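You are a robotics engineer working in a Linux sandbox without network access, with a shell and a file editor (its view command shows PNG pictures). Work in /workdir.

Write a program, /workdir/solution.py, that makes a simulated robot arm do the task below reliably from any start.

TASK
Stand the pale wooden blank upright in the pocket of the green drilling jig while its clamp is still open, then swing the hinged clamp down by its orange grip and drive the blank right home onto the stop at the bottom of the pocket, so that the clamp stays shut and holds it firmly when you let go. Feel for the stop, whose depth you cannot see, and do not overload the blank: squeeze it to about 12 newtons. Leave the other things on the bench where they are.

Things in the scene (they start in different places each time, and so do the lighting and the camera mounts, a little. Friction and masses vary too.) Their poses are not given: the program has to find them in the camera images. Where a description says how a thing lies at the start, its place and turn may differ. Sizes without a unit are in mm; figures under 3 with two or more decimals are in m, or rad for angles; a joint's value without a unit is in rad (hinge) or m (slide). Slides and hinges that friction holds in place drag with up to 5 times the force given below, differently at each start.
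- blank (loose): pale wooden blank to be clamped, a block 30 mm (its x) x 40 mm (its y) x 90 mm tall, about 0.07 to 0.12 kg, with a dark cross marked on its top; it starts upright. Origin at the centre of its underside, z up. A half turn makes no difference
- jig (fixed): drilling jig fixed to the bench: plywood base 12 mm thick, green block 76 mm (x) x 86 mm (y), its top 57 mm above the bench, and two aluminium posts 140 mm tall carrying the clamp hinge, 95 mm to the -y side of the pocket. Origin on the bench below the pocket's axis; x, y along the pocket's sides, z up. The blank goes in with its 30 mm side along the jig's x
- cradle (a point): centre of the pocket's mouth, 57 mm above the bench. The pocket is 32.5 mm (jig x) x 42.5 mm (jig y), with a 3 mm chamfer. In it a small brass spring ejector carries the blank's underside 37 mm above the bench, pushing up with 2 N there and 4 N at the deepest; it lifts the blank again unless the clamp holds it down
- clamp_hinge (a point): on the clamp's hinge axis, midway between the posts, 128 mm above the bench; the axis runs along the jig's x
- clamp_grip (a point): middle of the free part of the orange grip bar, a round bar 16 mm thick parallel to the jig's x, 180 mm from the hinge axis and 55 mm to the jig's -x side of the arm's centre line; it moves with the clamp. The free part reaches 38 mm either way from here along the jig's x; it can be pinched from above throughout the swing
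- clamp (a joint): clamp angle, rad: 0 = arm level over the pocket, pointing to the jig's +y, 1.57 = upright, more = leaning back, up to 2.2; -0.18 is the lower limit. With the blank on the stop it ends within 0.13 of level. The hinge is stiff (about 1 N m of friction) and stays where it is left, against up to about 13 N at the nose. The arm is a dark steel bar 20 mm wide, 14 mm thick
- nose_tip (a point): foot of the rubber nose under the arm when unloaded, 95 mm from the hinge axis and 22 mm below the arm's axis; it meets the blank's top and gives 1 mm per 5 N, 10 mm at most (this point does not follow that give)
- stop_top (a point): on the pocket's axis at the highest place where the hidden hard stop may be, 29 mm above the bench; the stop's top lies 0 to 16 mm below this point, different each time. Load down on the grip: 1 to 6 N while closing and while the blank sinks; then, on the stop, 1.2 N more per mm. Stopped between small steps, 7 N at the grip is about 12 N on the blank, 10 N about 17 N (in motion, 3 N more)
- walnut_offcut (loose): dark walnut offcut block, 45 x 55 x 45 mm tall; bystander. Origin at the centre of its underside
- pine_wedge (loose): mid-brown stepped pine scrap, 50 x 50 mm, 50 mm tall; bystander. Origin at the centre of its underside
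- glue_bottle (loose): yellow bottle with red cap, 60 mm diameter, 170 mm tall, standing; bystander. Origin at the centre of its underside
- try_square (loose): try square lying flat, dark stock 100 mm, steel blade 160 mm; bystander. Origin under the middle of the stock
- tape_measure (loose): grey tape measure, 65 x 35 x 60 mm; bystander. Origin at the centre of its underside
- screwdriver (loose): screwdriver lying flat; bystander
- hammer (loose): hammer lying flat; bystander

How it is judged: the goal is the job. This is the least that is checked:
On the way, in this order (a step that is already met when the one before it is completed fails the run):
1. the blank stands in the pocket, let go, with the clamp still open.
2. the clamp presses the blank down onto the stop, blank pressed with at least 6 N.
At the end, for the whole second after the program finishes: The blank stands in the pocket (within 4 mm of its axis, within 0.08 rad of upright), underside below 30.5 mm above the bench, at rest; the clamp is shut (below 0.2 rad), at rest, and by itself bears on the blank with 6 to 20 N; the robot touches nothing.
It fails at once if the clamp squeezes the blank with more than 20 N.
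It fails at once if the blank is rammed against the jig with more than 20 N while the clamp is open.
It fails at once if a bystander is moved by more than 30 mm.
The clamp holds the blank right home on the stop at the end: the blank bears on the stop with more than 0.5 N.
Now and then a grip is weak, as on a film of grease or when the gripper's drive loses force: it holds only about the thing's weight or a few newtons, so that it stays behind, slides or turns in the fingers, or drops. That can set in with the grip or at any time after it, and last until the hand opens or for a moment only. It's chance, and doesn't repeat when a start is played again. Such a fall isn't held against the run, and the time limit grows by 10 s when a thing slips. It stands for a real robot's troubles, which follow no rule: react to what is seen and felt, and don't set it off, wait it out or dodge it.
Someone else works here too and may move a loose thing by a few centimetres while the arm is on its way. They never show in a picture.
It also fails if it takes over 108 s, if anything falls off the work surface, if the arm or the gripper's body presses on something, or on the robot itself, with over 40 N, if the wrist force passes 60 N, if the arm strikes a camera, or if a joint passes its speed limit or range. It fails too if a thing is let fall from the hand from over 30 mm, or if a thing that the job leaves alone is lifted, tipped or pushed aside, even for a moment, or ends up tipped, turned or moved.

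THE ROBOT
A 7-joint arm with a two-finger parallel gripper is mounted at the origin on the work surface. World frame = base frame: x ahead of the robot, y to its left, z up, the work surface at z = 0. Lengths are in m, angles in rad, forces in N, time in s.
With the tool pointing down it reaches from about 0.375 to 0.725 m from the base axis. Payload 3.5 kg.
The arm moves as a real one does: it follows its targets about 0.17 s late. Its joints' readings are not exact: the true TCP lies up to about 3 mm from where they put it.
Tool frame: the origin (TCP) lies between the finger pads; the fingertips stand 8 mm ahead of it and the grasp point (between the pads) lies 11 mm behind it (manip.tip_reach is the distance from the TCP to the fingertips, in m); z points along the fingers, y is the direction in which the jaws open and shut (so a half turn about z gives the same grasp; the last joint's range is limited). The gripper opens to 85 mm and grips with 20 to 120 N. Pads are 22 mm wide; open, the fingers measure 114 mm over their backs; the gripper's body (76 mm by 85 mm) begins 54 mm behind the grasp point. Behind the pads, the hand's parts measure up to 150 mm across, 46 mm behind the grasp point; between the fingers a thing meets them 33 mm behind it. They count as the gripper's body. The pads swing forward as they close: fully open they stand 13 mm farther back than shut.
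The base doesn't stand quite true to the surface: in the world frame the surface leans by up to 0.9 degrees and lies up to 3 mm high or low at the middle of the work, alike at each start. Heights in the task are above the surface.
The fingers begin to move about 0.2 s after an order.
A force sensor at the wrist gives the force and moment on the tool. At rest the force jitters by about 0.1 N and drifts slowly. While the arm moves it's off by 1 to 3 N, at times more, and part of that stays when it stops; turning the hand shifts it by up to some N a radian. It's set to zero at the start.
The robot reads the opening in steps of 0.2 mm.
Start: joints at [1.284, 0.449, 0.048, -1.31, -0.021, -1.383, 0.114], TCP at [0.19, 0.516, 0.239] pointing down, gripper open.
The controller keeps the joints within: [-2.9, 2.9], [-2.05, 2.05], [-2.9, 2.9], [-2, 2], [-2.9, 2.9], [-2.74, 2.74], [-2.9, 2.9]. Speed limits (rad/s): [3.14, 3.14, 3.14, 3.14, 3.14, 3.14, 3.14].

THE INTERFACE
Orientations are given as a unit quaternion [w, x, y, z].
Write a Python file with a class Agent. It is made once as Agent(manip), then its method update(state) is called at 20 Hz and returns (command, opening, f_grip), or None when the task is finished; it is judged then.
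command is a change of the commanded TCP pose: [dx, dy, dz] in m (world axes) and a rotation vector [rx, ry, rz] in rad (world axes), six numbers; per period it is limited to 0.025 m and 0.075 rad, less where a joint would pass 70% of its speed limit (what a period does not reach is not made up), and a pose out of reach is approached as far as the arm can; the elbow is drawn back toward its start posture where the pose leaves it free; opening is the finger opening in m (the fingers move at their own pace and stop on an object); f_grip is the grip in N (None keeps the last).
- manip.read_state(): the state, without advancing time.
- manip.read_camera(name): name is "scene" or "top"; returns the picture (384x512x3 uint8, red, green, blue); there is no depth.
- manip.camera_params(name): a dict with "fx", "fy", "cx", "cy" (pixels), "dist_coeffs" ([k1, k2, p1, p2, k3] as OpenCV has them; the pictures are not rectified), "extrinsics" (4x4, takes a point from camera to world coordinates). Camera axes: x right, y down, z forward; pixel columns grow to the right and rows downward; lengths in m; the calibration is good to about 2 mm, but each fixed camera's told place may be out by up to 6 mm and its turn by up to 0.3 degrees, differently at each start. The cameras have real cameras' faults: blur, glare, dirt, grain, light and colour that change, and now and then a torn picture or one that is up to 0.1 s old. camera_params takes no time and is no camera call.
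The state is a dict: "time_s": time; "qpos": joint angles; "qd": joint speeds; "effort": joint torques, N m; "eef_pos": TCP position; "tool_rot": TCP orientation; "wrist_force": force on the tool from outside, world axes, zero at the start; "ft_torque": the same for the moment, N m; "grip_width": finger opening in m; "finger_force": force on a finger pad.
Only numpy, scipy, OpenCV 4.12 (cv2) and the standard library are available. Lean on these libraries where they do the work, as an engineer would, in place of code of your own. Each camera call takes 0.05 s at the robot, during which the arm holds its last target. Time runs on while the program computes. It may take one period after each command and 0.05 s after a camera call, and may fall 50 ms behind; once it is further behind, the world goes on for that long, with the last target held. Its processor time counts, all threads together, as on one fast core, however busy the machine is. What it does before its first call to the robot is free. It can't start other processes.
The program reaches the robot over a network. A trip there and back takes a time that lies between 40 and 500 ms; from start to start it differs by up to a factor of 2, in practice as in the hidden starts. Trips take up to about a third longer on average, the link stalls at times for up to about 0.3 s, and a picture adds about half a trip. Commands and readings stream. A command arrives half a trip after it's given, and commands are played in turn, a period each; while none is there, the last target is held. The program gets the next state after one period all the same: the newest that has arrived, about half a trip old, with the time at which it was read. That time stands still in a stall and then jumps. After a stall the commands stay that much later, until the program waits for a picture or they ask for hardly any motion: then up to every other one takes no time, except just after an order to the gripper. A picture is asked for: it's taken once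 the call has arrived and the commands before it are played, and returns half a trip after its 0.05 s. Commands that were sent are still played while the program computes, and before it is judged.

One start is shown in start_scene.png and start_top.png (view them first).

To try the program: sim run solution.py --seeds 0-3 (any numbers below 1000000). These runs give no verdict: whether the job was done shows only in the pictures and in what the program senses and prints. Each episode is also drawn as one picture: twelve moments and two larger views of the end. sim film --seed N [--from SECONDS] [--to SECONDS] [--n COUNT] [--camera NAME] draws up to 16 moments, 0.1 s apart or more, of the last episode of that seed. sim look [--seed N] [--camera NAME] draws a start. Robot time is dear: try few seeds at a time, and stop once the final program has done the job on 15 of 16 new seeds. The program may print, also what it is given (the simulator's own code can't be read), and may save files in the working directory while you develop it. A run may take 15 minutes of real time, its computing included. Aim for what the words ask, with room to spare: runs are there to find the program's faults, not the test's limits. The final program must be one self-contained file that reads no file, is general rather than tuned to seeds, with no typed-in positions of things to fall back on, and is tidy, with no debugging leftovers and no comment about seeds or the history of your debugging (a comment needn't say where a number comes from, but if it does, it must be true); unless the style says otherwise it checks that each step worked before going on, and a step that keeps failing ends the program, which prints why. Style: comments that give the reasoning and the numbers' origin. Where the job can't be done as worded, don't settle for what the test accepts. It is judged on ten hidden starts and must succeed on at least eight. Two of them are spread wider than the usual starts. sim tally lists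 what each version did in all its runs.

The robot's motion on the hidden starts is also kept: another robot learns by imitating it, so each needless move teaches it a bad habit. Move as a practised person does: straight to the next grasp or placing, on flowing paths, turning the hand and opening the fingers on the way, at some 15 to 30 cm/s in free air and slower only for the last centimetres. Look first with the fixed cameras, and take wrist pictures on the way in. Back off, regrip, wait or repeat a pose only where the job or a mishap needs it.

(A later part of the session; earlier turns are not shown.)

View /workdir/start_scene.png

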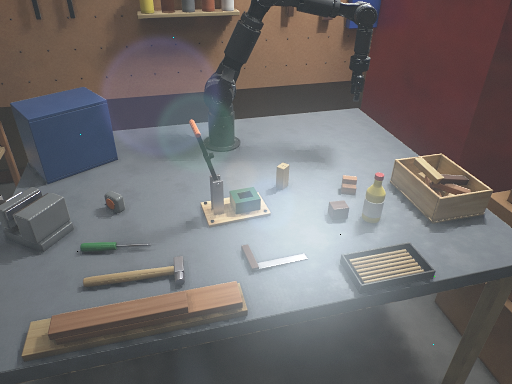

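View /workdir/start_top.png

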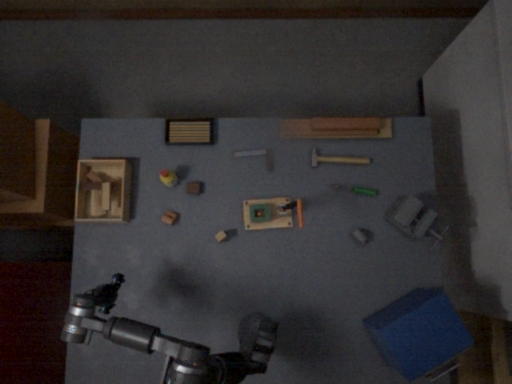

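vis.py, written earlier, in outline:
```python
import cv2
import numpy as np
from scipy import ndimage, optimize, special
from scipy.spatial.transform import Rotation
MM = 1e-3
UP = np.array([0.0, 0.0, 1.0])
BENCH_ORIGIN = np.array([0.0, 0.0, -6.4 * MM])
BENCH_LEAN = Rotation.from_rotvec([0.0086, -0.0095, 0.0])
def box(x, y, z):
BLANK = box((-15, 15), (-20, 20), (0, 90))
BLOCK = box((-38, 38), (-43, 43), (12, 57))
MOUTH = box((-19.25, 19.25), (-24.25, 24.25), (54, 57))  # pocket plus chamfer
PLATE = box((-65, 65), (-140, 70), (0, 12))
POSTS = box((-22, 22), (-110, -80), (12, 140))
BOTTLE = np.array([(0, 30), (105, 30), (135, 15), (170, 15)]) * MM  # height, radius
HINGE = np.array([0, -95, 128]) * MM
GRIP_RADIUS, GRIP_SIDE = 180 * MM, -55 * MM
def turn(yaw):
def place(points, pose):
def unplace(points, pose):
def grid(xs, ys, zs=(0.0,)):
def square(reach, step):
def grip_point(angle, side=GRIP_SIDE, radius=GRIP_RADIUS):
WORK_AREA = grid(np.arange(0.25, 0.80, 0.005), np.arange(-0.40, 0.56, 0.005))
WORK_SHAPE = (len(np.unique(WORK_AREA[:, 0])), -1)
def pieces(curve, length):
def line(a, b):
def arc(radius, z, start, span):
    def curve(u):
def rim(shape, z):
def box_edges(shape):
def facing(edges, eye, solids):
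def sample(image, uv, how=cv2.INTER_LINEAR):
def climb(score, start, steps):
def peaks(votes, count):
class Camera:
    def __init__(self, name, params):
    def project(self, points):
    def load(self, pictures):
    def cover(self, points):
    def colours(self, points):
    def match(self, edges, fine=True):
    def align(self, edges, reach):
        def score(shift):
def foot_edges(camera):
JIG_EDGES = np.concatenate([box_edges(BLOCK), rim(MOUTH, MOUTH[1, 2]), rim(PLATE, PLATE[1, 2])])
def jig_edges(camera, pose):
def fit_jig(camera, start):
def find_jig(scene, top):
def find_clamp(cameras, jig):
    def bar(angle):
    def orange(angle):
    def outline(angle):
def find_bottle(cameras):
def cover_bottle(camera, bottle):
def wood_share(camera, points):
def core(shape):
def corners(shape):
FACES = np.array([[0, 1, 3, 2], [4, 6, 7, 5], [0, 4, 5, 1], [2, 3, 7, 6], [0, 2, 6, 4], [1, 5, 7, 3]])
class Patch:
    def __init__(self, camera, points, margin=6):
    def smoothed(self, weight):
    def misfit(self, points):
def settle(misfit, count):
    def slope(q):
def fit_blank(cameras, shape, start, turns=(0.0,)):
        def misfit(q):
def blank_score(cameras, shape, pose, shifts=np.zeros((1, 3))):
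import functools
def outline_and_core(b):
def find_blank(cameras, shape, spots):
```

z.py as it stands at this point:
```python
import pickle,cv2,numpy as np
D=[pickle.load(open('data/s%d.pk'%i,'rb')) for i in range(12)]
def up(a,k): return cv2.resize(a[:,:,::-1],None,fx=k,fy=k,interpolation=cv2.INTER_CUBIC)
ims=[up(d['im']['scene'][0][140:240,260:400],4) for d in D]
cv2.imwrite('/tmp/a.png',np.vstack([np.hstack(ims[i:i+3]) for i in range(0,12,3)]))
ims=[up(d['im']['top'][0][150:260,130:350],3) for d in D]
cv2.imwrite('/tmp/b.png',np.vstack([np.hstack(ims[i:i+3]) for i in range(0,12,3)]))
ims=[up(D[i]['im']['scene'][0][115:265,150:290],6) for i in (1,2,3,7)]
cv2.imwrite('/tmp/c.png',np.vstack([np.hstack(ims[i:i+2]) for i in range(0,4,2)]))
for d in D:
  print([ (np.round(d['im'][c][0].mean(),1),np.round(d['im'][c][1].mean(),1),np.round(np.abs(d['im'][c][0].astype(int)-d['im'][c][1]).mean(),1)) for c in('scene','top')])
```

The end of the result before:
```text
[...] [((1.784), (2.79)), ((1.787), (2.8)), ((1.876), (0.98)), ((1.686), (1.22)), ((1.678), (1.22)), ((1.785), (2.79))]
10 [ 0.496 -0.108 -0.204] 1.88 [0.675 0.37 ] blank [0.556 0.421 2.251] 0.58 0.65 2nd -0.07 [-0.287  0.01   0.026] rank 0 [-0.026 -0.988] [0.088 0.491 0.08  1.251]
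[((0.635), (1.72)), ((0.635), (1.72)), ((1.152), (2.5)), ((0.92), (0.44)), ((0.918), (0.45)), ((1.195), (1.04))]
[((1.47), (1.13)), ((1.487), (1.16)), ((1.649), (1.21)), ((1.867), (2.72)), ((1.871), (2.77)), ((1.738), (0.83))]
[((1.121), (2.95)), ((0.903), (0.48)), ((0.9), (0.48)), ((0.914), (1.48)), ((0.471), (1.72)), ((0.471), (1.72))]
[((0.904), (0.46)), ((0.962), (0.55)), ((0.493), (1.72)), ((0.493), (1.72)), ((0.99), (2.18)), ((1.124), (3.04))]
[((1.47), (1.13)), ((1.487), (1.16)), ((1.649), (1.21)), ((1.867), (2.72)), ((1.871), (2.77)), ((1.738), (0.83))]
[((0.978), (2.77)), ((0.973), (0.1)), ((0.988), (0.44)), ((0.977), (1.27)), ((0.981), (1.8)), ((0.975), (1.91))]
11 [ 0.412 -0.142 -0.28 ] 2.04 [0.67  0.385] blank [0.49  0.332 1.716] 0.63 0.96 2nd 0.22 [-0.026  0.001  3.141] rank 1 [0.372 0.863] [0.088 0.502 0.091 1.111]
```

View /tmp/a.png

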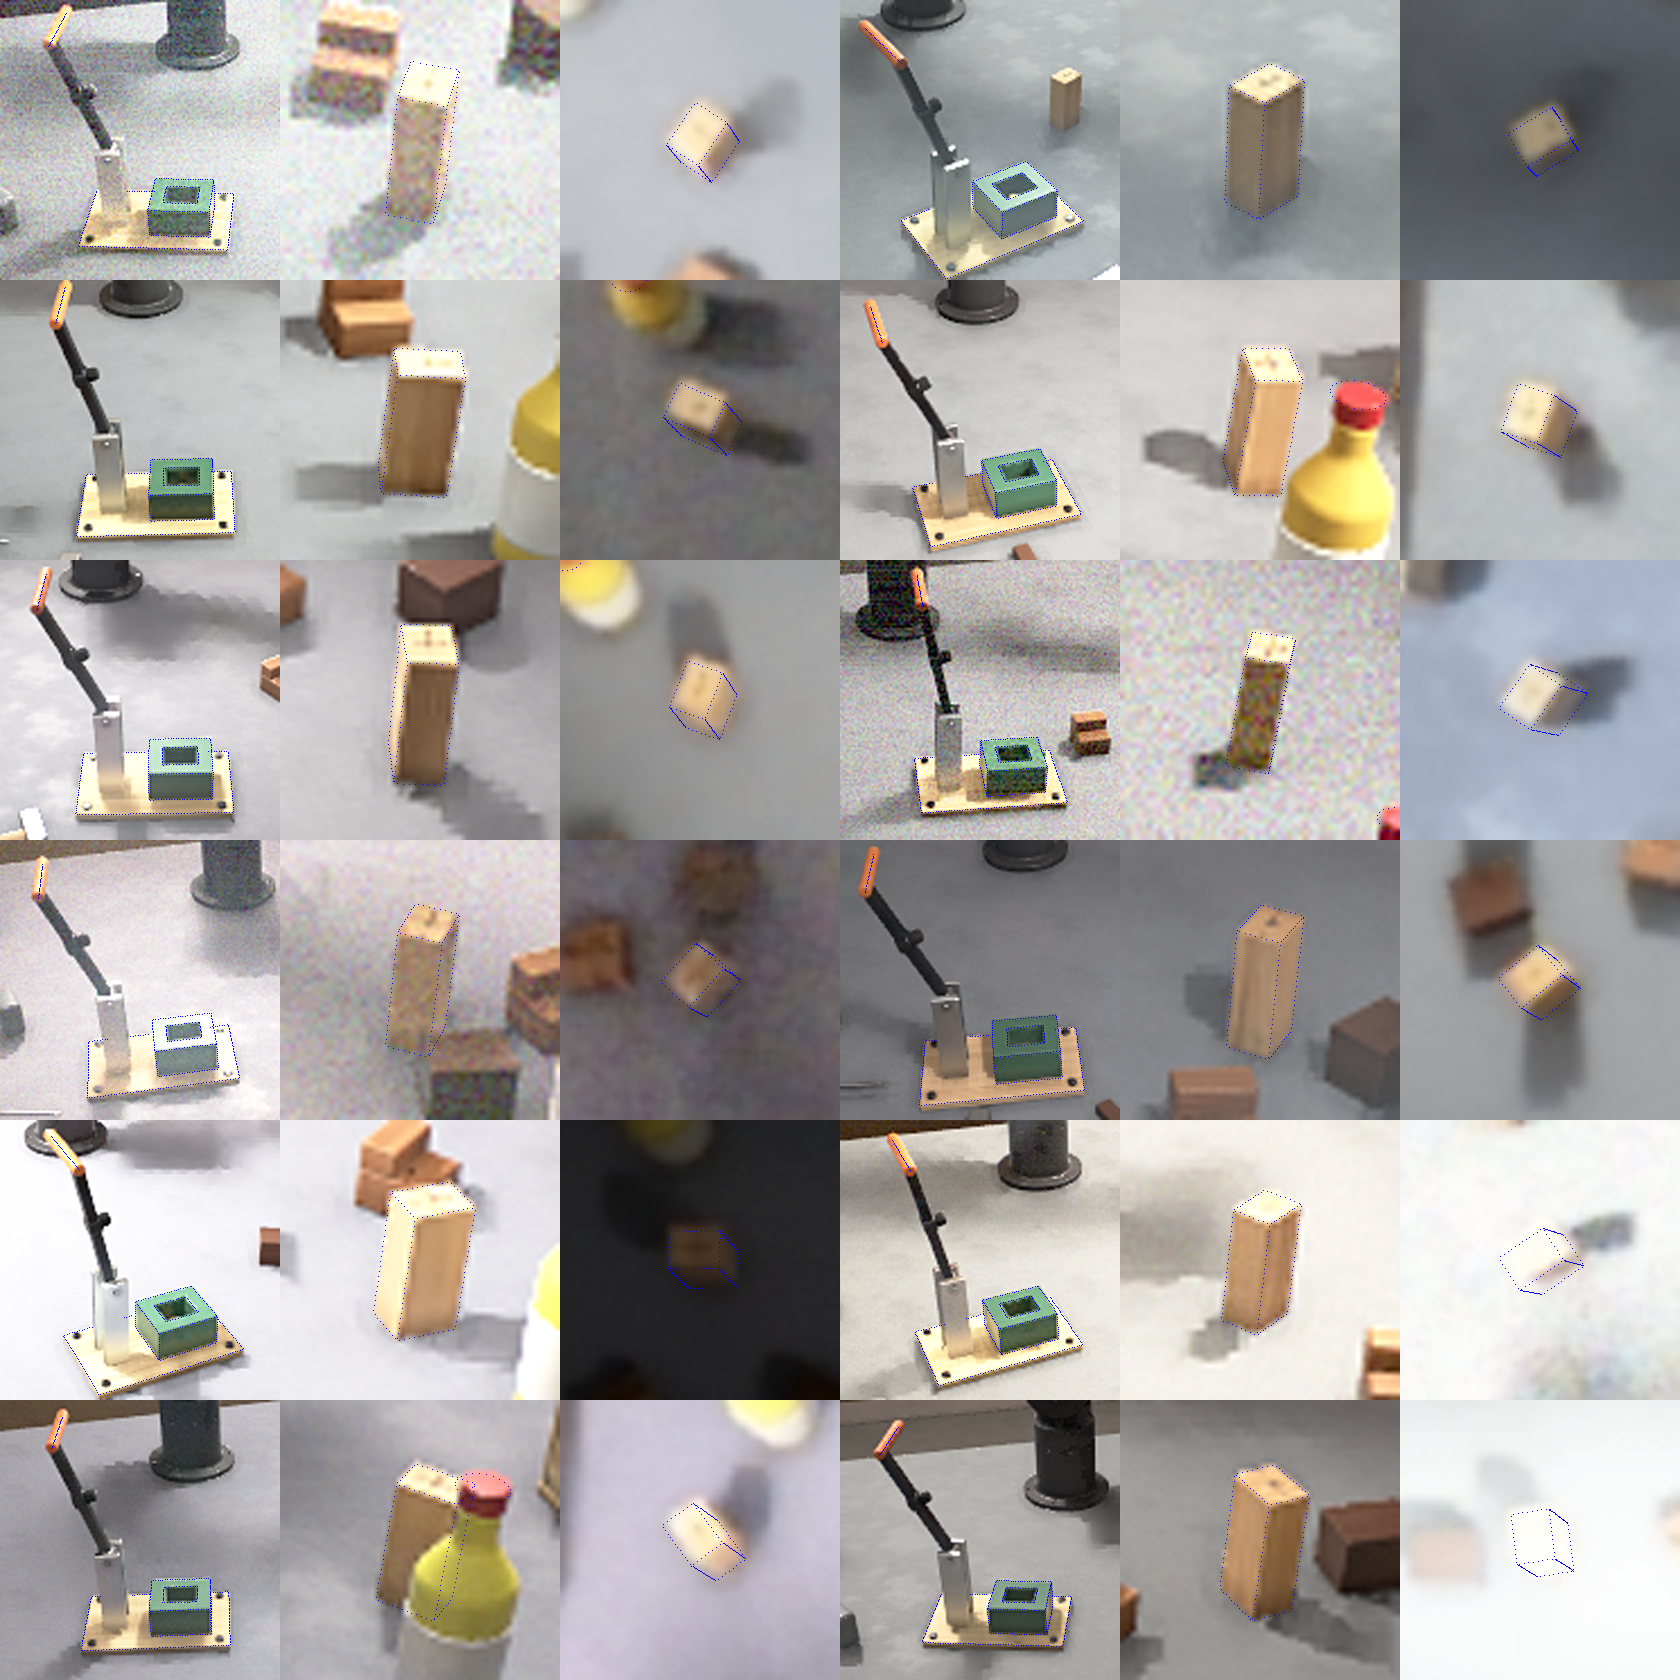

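```bash
cd /workdir; cat > mot.py <<'E'


# ------------------------------------------------------------------ moving
# A hand pose is (x, y, z, yaw, pitch) of the grasp point. Yaw 0 has the jaws along y;
# pitch swings the fingers about the jaw axis, away from straight down.

PERIOD = 0.05
GRASP_BACK = 11 * MM
GRASP_HEIGHT = 74 * MM
CARRY_HEIGHT = 105 * MM
FAST, NEAR = 0.28, 0.10
TURN_RATE = 1.2


def hand_rotation(pose):
    return Rotation.from_euler("ZYX", [pose[3], pose[4], np.pi])

def hand(point, yaw, pitch=0.0):
    return np.array([*point, yaw, pitch])

def raised(pose, height):
    return pose + (0, 0, height, 0, 0)

class Failure(Exception):
    pass

class Arm:
    def __init__(self, manip):
        self.manip = manip
        self.opening, self.grip = 85 * MM, 20.0
        self.target = None

    def sense(self, state):
        self.state = state
        rotation = BENCH_LEAN.inv() * Rotation.from_quat(state["tool_rot"], scalar_first=True)
        point = BENCH_LEAN.inv().apply(state["eef_pos"] - BENCH_ORIGIN) - rotation.apply(GRASP_BACK * UP)
        yaw, pitch, _ = rotation.as_euler("ZYX")
        if self.target is not None:
            yaw += 2 * np.pi * np.round((self.target[3] - yaw) / (2 * np.pi))
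        self.pose, self.rotation = hand(point, yaw, pitch), rotation
        self.force = BENCH_LEAN.inv().apply(state["wrist_force"])
        self.torque = BENCH_LEAN.inv().apply(state["ft_torque"])
        self.width, self.time = state["grip_width"], state["time_s"]

    def resync(self):
        self.target, self.target_rotation = self.pose.copy(), self.rotation

    def step(self, pose):
        rotation = hand_rotation(pose)
        shift = (pose[:3] + rotation.apply(GRASP_BACK * UP)
                 - self.target[:3] - self.target_rotation.apply(GRASP_BACK * UP))
        spin = (rotation * self.target_rotation.inv()).as_rotvec()
        self.target, self.target_rotation = np.array(pose), rotation
        return BENCH_LEAN.apply([shift, spin]).ravel(), self.opening, self.grip

    def hold(self, seconds):
        for _ in range(round(seconds / PERIOD)):
            yield self.step(self.target)

    def plan(self, legs, blend=0.35):
        poses = np.array([self.target] + [pose for pose, _ in legs])
        moves = np.diff(poses, axis=0)
        spans = np.maximum(np.linalg.norm(moves[:, :3], axis=1) / [speed for _, speed in legs],
                           np.linalg.norm(moves[:, 3:], axis=1) / TURN_RATE)
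        times = np.r_[0, np.cumsum(spans + 1e-6)]
        ticks = np.arange(-blend / 2 + PERIOD, times[-1] + blend / 2 + PERIOD, PERIOD)
        path = np.array([np.interp(ticks, times, column) for column in poses.T]).T
        path = ndimage.uniform_filter1d(path, round(blend / PERIOD), axis=0, mode="nearest")
        path[-1] = poses[-1]
        return path

    def move(self, *legs, stop=lambda: False):
        for pose in self.plan(legs):
            if stop():
                return False
            yield self.step(pose)
        return True

    def settle(self):
        for _ in range(30):
            if np.linalg.norm(self.pose[:3] - self.target[:3]) < 2.5 * MM and np.abs(self.state["qd"]).max() < 0.02:
                return
            yield self.step(self.target)

    def fingers(self, opening):
        self.opening = opening
        begun, widths = self.time, []
        while self.time < begun + 2.0:
            yield self.step(self.target)
            if not widths or self.time > widths[-1][0]:
                widths.append((self.time, self.width))
            if abs(self.width - opening) < 2 * MM:
                return
            if opening < self.width and len(widths) > 3 and self.state["finger_force"] > 5 and widths[-3][1] - self.width < 0.3 * MM:
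                return


class Agent:
    def __init__(self, manip):
        self.manip = manip
        self.arm = Arm(manip)
        self.scene, self.top = self.cameras = [Camera(n, manip.camera_params(n)) for n in ("scene", "top")]
        self.script = self.job()

    def update(self, state):
        self.arm.sense(state)
        try:
            return next(self.script, None)
        except Failure as failure:
            print("Giving up:", failure)
            return None

    def look(self, *cameras):
        for camera in cameras:
            camera.load([self.manip.read_camera(camera.name)])
        self.arm.sense(self.manip.read_state())

    def job(self):
        arm=self.arm; cs=self.cameras; S=self.scene
        self.look(*cs)
        S.align(foot_edges(S),5)
        self.jig=j=find_jig(*cs); ang=find_clamp(cs,j); b=find_bottle(cs)
        for c in cs: cover_bottle(c,b)
        r=np.hypot(*WORK_AREA.T[:2]); l=unplace(WORK_AREA,j)
        ok=(r>.33)&(r<.77)&~((l>PLATE[0]-.01)&(l<PLATE[1]+.01)).all(1)
        v,p=find_blank(cs,BLANK,standing_spots(cs,ok,6))
        arm.sense(self.manip.read_state()); arm.resync()
        print('t',arm.time,arm.state['eef_pos'],'jig',j,ang,'blank',p,v)
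        near=lambda y,ref: ref+(y-ref+np.pi/2)%np.pi-np.pi/2
        yaw=near(p[2]+np.pi/2,1.4)
        g=hand((p[0],p[1],GRASP_HEIGHT),yaw)
        arm.opening=.07
        yield from arm.move((raised(g,.11)+(arm.target-g)*[.15,.15,0,0,0],FAST),(raised(g,.06),FAST))
        self.look(S); cover_bottle(S,b)
        v,p1=find_blank([S],BLANK,standing_spots([S],np.hypot(*(WORK_AREA[:,:2]-p[:2]).T)<.07,3))
        print('t',arm.time,'relook',v,(p1-p)*[1e3,1e3,1]); p=p1
        yaw=near(p[2]+np.pi/2,yaw)
        g=hand((p[0],p[1],GRASP_HEIGHT),yaw)
        yield from arm.move((raised(g,.04),FAST),(g,NEAR))
        yield from arm.fingers(0)
        print('t',arm.time,'grip',arm.width,arm.state['finger_force'],(arm.pose-arm.target)*1e3,arm.force)
        arm.resync()
        self.look(S)
        o=hand((j[0],j[1],CARRY_HEIGHT+GRASP_HEIGHT),near(j[2]+np.pi/2,yaw))
        yield from arm.move((raised(g,.075),FAST),(o,FAST))
        yield from arm.settle()
        self.look(S)
        _,j2=fit_jig(S,j)
        R=arm.rotation.as_matrix()
        for s in(-1,1): S.cover(corners(box((-14,14),sorted((s*15,s*30)),(-80,20)))@R.T+arm.pose[:3])
        S.cover(corners(box((-30,30),(-60,60),(-80,-25)))@R.T+arm.pose[:3])
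        held=(corners(BLANK)-GRASP_HEIGHT*UP)@turn(arm.pose[3]-np.pi/2).T
        pa=Patch(S,held+arm.pose[:3],9)
        def pts(q): return Rotation.from_rotvec(R[:,1]*q[2]*.02).apply(held+(GRASP_HEIGHT)*UP)-GRASP_HEIGHT*UP+arm.pose[:3]+(q[0]*MM,q[1]*MM,0)
        c,q=settle(lambda q:pa.misfit(pts(q)),3)
        print('t',arm.time,'held',c,q,'jig again',(j2-j)*1e3,(arm.pose-arm.target)*1e3)
        j=(j+j2)/2
        o=hand((j[0]-q[0]*MM,j[1]-q[1]*MM,GRASP_HEIGHT),o[3])
        f0=arm.force.copy()
        yield from arm.move((raised(o,.062),NEAR))
        self.mark='insert'
        while arm.target[2]>GRASP_HEIGHT+.037 and np.linalg.norm(arm.force-f0)<8:
            yield arm.step(raised(arm.target,-.0003))
        yield from arm.hold(.5)
        print('t',arm.time,'in',arm.pose[2]-GRASP_HEIGHT,arm.force-f0)
        if arm.target[2]>GRASP_HEIGHT+.04: return
        self.mark=''
        pocket=arm.pose.copy()
        yield from arm.fingers(.05)
        jr=j-[q[0]*MM,0,0]
        bar=hand(place(grip_point(ang),jr),near(j[2],j[2]))
        up=arm.target.copy(); up[2]=.20
        mid=up.copy(); mid[2]=bar[2]+.05; mid[3]=(up[3]+bar[3])/2
        yield from arm.move((up,FAST),(mid,FAST),(raised(bar,.05),FAST),(bar,NEAR))
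        self.look(S)
        print('in pocket',(fit_blank([S],BLANK+.037*UP,j)[1]-j)*1e3)
        f0=arm.force.copy()
        yield from arm.fingers(0)
        print('t',arm.time,'bar',arm.width,arm.force-f0)
        self.mark='swing'; self.jr=jr; self.f0=f0; self.t0=arm.torque.copy()
        a=ang; dr=0; w=0; ds=0
        def load(a):
            f=(arm.force-f0)@turn(j[2]); return f[0],f[1]*np.cos(a)+f[2]*np.sin(a),-f[1]*np.sin(a)+f[2]*np.cos(a)
        while True:
            l=unplace(arm.pose[:3],jr)-HINGE; am=np.arctan2(l[2],l[1])
            fs,fr,ft=load(am)
            dr+=np.clip(fr,-20,20)*.2*MM*PERIOD; ds+=np.clip(fs,-20,20)*.1*MM*PERIOD
            w=min(w+.08,.8,max(.02,np.sqrt(max(a-.2,0)*1.5)))
            a-=w*PERIOD
            if a<-.09 or (am<.2 and w<.021 and ft>9) or np.linalg.norm(arm.force)>45: break
            yield arm.step(hand(place(grip_point(a,GRIP_SIDE+ds,GRIP_RADIUS+dr),jr),bar[3]))
        yield from arm.hold(1.5)
        print('t',arm.time,'end',a,dr,load(a))
        yield from arm.fingers(.05)
        yield from arm.hold(.5)
        self.mark=''
        yield from arm.move((raised(arm.target,.06),FAST))
        self.look(*cs)
        print('clamp',find_clamp([S],j))
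E
cat > wrap.py <<'E'


import pickle as _pk, os as _os
np.set_printoptions(precision=3,suppress=True,linewidth=200)
_Base=Agent
class _M:
    def __init__(s,m,a): s.m=m; s.a=a
    def __getattr__(s,k): return getattr(s.m,k)
    def read_camera(s,n):
        im=s.m.read_camera(n); s.a._pics.append((n,im,dict(s.m.read_state()))); return im
class Agent(_Base):
    def __init__(s,m):
        s._pics=[]; s._log=[]; s._m=m; s.mark=''
        s._id='%d_%d'%(_os.getpid(),int(m.camera_params('scene')['extrinsics'][0][3]*1e5)); print('log',s._id)
        super().__init__(_M(m,s))
    def _dump(s):
        _pk.dump(dict(log=s._log,pics=s._pics,cam={c:s._m.camera_params(c) for c in('scene','top')},
          vars={k:v for k,v in vars(s).items() if isinstance(v,(np.ndarray,float))},shift=[c.shift for c in s.cameras]),open('/workdir/logs/%s.pk'%s._id,'wb'))
    def update(s,st):
        try: r=super().update(st)
        except BaseException: s._dump(); raise
        a=s.arm
        s._log.append(dict(st=dict(st),t=a.time,pose=a.pose,target=a.target,force=a.force,torque=a.torque,w=a.width,op=a.opening,mark=s.mark))
        if r is None or len(s._log)%200==0: s._dump()
        return r
E
mkdir -p logs; cat vis.py mot.py wrap.py > dev.py; sim run dev.py --seeds 1,5 || sim run dev.py --seeds 1
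```

```text
seed 1: ran (35.51 s, 0.29 s of it while the program computed)
  peaks (forces smoothed over 0.04 s; joint_speed as a share of its limit): {'wrist_N': 13.61, 'joint_speed': 0.42}
  printed:
    log 5637_152650
    t 0.7583 [0.189 0.516 0.238] jig [ 0.636 -0.001  0.276] 1.9199999999999988 blank [0.434 0.142 0.525] 1.0159262540655873
    t 3.1333 relook 0.6396867391677967 [ 0.774 -0.139  3.156]
    t 4.8333 grip 0.029744 25.545573234558105 [ 1.656  0.559  1.32   0.531 -2.868] [0.539 1.173 2.891]
    t 8.5917 held 0.6854456121363578 [-2.402 -4.095 -0.91 ] jig again [ 0.199  0.375 -1.225] [-0.249 -0.139 -0.09   0.664 -0.086]
    t 14.0917 in 0.036843224588925666 [-0.246  0.292  1.819]
    in pocket [ -0.557   0.181 -10.618]
    t 18.275 bar 0.015312 [-0.062 -0.539  0.647]
    t 31.725 end 0.015983465837085598 0.0015284327706159187 (np.float64(-0.8912785688713545), np.float64(0.43647742284206237), np.float64(10.744584452059112))
    clamp 0.10399999999999983
seed 5: ran (13.77 s, 0.68 s of it while the program computed)
  peaks (forces smoothed over 0.04 s; joint_speed as a share of its limit): {'wrist_N': 34.88, 'joint_speed': 0.46}
  printed:
    log 5638_152982
    t 1.2833 [0.189 0.516 0.238] jig [ 0.543  0.071 -0.124] 1.7639999999999991 blank [0.388 0.466 4.117] 0.6987849288590894
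    t 3.3917 relook 0.6785061047160035 [-0.287  0.222 -0.003]
    t 5.2167 grip 0.029744 24.976060688495636 [ 0.767 -0.482  0.61   1.183 -2.938] [-0.249 -0.904 -0.698]
    t 9.65 held 0.8493395785485597 [-5.759 -2.543 -0.315] jig again [ 0.36  -0.122  1.126] [ 0.677  0.923  0.577 -0.019 -0.018]
    t 12.2417 in 0.05719120300238227 [-10.131   1.756  33.943]
seed 1 drawn, picture: /workdir/pics/film_17_1.png
seed 5 drawn, picture: /workdir/pics/film_17_5.png
2 run
```

View /workdir/pics/film_17_1.png

```bash
cd /workdir; cat > lg.py <<'E'
from vis import *
import pickle,sys,glob
np.set_printoptions(precision=2,suppress=True,linewidth=200)
def load(k): return pickle.load(open(sorted(glob.glob('logs/%s*'%k))[-1],'rb'))
def plot(series,name='/tmp/p.png',W=1500,H=260):
    out=[]
    for title,x,ys in series:
        im=np.full((H,W,3),255,np.uint8); x=np.array(x); ys=np.array(ys).reshape(len(x),-1)
        lo,hi=ys.min(),ys.max()+1e-9
        X=lambda v:60+(v-x.min())/(x.max()-x.min())*(W-70); Y=lambda v:H-20-(v-lo)/(hi-lo)*(H-40)
        for a,b,f,n,hz in((lo,hi,Y,6,1),(x.min(),x.max(),X,20,0)):
            st=(b-a)/n; e=10**np.floor(np.log10(st)); st=e*min((1,2,5,10),key=lambda k:abs(k*e-st))
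            for v in np.arange(np.ceil(a/st)*st,b,st):
                p=int(f(v)); cv2.line(im,*(((60,p),(W,p)) if hz else((p,0),(p,H-20))),(220,220,220)); cv2.putText(im,'%.4g'%round(v,6),(0,p) if hz else(p,H-5),0,.4,(0,0,0))
        for y,c in zip(ys.T,((0,0,255),(0,150,0),(255,0,0),(0,0,0),(200,0,200))): cv2.polylines(im,[np.c_[X(x),Y(y)].astype(np.int32)],False,c,1,cv2.LINE_AA)
        cv2.putText(im,title,(70,14),0,.5,(0,0,0)); out.append(im)
    cv2.imwrite(name,np.vstack(out))
E
cat > a1.py <<'E'
from lg import *
d=load(5637); L=[l for l in d['log'] if l['mark']=='swing']; v=d['vars']; jr=v['jr']
t=[l['t'] for l in L]; P=np.array([unplace(l['pose'][:3],jr)-HINGE for l in L]); a=np.arctan2(P[:,2],P[:,1])
F=np.array([(l['force']-v['f0'])@turn(jr[2]) for l in L]); T=np.array([(l['torque']-v['t0'])@turn(jr[2]) for l in L])
fr=F[:,1]*np.cos(a)+F[:,2]*np.sin(a); ft=-F[:,1]*np.sin(a)+F[:,2]*np.cos(a)
M=T[:,0]-.176*F[:,1]
k=a<.3
plot([('side rad tan',t,np.c_[F[:,0],fr,ft]),('angle',t,a),('radius',t,np.hypot(P[:,1],P[:,2])*1e3),('M/.18',t,M/.18),('ft vs mm',-a[k]*180,np.c_[ft,fr,ft+M/.18][k]),('w',t,[l['w']*1e3 for l in L])])
for l in load(5638)['log'][-22:]: print(round(l['t'],2),(l['pose'][2]-.074)*1e3,(l['target'][2]-.074)*1e3,l['force'],l['torque'],l['w'])
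ims=[]
for k in(5637,5638):
    d=load(k); c=Camera('scene',d['cam']['scene']); c.shift=d['shift'][0]
    for n,im,st in d['pics'][2:5]:
        u=c.project(st['eef_pos']-[0,0,.02]); ims.append(cv2.resize(cv2.getRectSubPix(im,(80,80),(float(round(u[0]))+.5,float(round(u[1]))+.5)),None,fx=6,fy=6,interpolation=cv2.INTER_CUBIC)[:,:,::-1])
cv2.imwrite('/tmp/a.png',np.vstack([np.hstack(ims[:3]),np.hstack(ims[3:])]))
E
python3 a1.py
```

View /tmp/p.png

View /tmp/a.png

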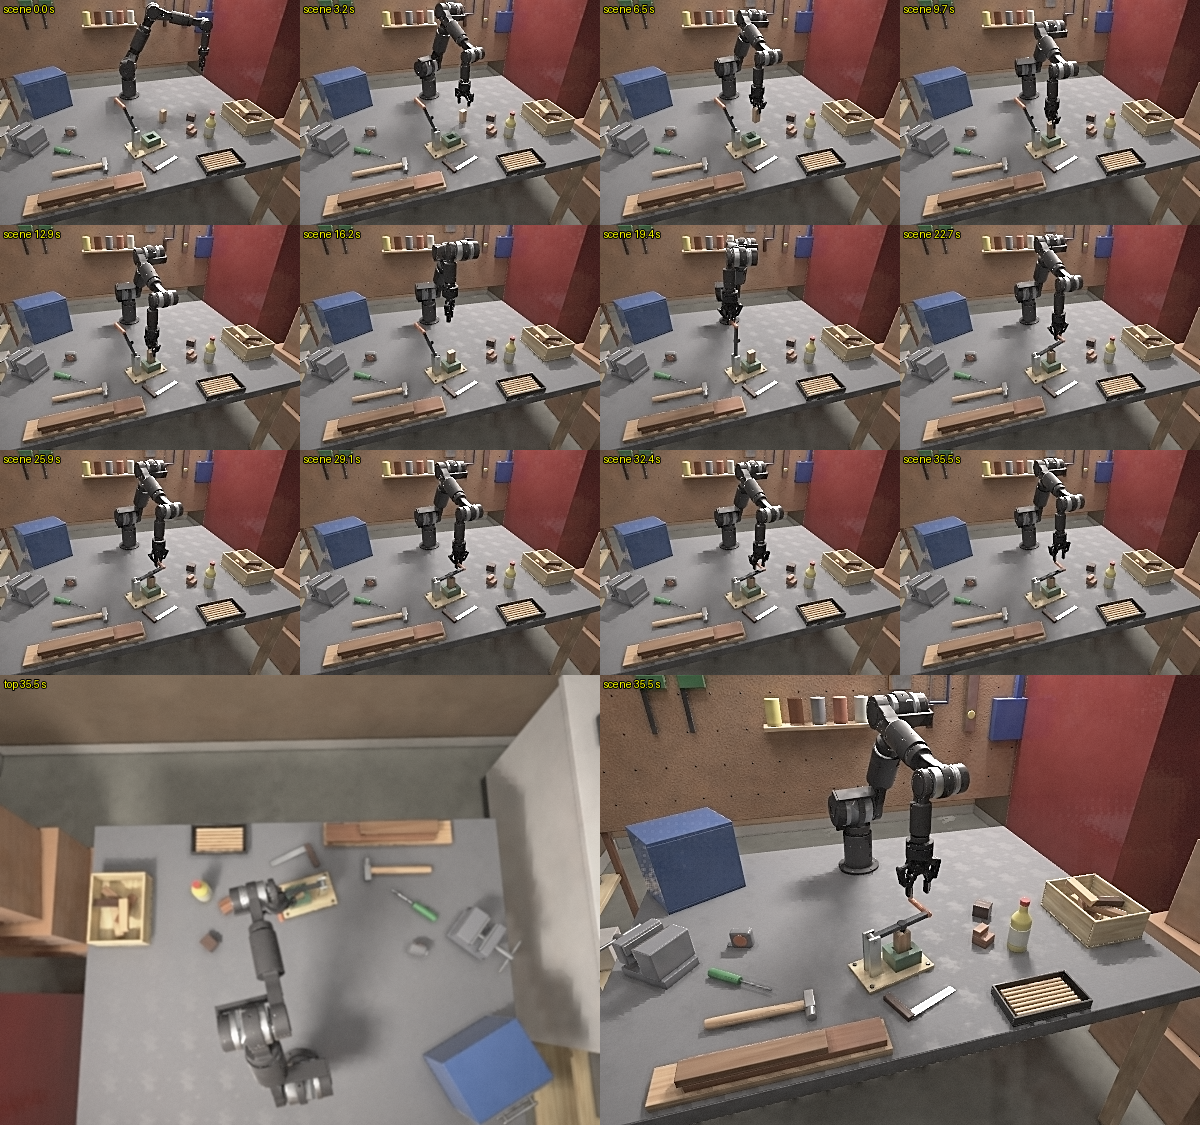

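```text
11.22 60.262686680679394 57.200000000000095 [ 0.17 -0.35 -1.16] [-0.01  0.    0.01] 0.029744
11.27 59.944162203816944 56.900000000000105 [ 0.04  0.01 -1.13] [-0.02  0.01  0.02] 0.029744
11.32 59.627933911794564 56.60000000000011 [ 0.2  -0.01 -1.12] [-0.01 -0.    0.01] 0.029744
11.36 59.369577557306776 56.30000000000011 [ 0.2  -0.08 -1.24] [-0.01 -0.01  0.01] 0.029744
11.41 59.0554679214456 56.00000000000012 [ 0.1  -0.01 -0.95] [-0.   -0.    0.01] 0.029744
11.44 58.86720006416456 55.700000000000124 [ 0.09 -0.05 -1.05] [-0. -0.  0.] 0.029744
11.52 58.41088617050187 55.40000000000013 [ 0.02 -0.06 -1.06] [-0.01 -0.    0.01] 0.029744
11.56 58.1565333958058 55.100000000000136 [ 0.02 -0.07 -1.  ] [-0.    0.    0.01] 0.029744
11.61 57.849170669978704 54.80000000000014 [ 0.31  0.18 -0.85] [ 0.    0.01 -0.  ] 0.029744
11.66 57.570644481300015 54.50000000000014 [-0.07 -0.04 -0.67] [-0.01  0.02  0.01] 0.029744
11.7 57.48621418226794 54.20000000000015 [-1.1   0.27  4.55] [ 0.05  0.25 -0.01] 0.029744
11.75 57.43034205435481 54.20000000000015 [-2.92  0.33  8.52] [ 0.09  0.53 -0.  ] 0.029744
11.8 57.414040861150106 54.20000000000015 [-4.2   0.52 12.74] [ 0.12  0.79 -0.01] 0.029744
11.87 57.34708213589064 54.20000000000015 [-5.71  0.87 18.19] [ 0.16  1.14 -0.01] 0.029744
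11.91 57.31102256944402 54.20000000000015 [-6.76  0.94 21.3 ] [ 0.19  1.34 -0.02] 0.029744
11.94 57.301321844732456 54.20000000000015 [-7.52  1.33 23.87] [ 0.23  1.51 -0.03] 0.029744
11.99 57.25329282570275 54.20000000000015 [-8.71  1.54 27.87] [ 0.25  1.77 -0.03] 0.029744
12.04 57.22314591781884 54.20000000000015 [-8.65  1.56 29.39] [ 0.24  1.72 -0.04] 0.029744
12.11 57.19552042632585 54.20000000000015 [-9.3   1.62 32.26] [ 0.25  1.88 -0.04] 0.029744
12.14 57.19506843178578 54.20000000000015 [-9.9   1.6  32.78] [ 0.25  1.95 -0.05] 0.029744
12.19 57.18429638041907 54.20000000000015 [-9.82  1.65 33.01] [ 0.26  1.98 -0.04] 0.029744
12.24 57.191203002382274 54.20000000000015 [-10.05   1.52  33.22] [ 0.25  2.   -0.04] 0.029744
```

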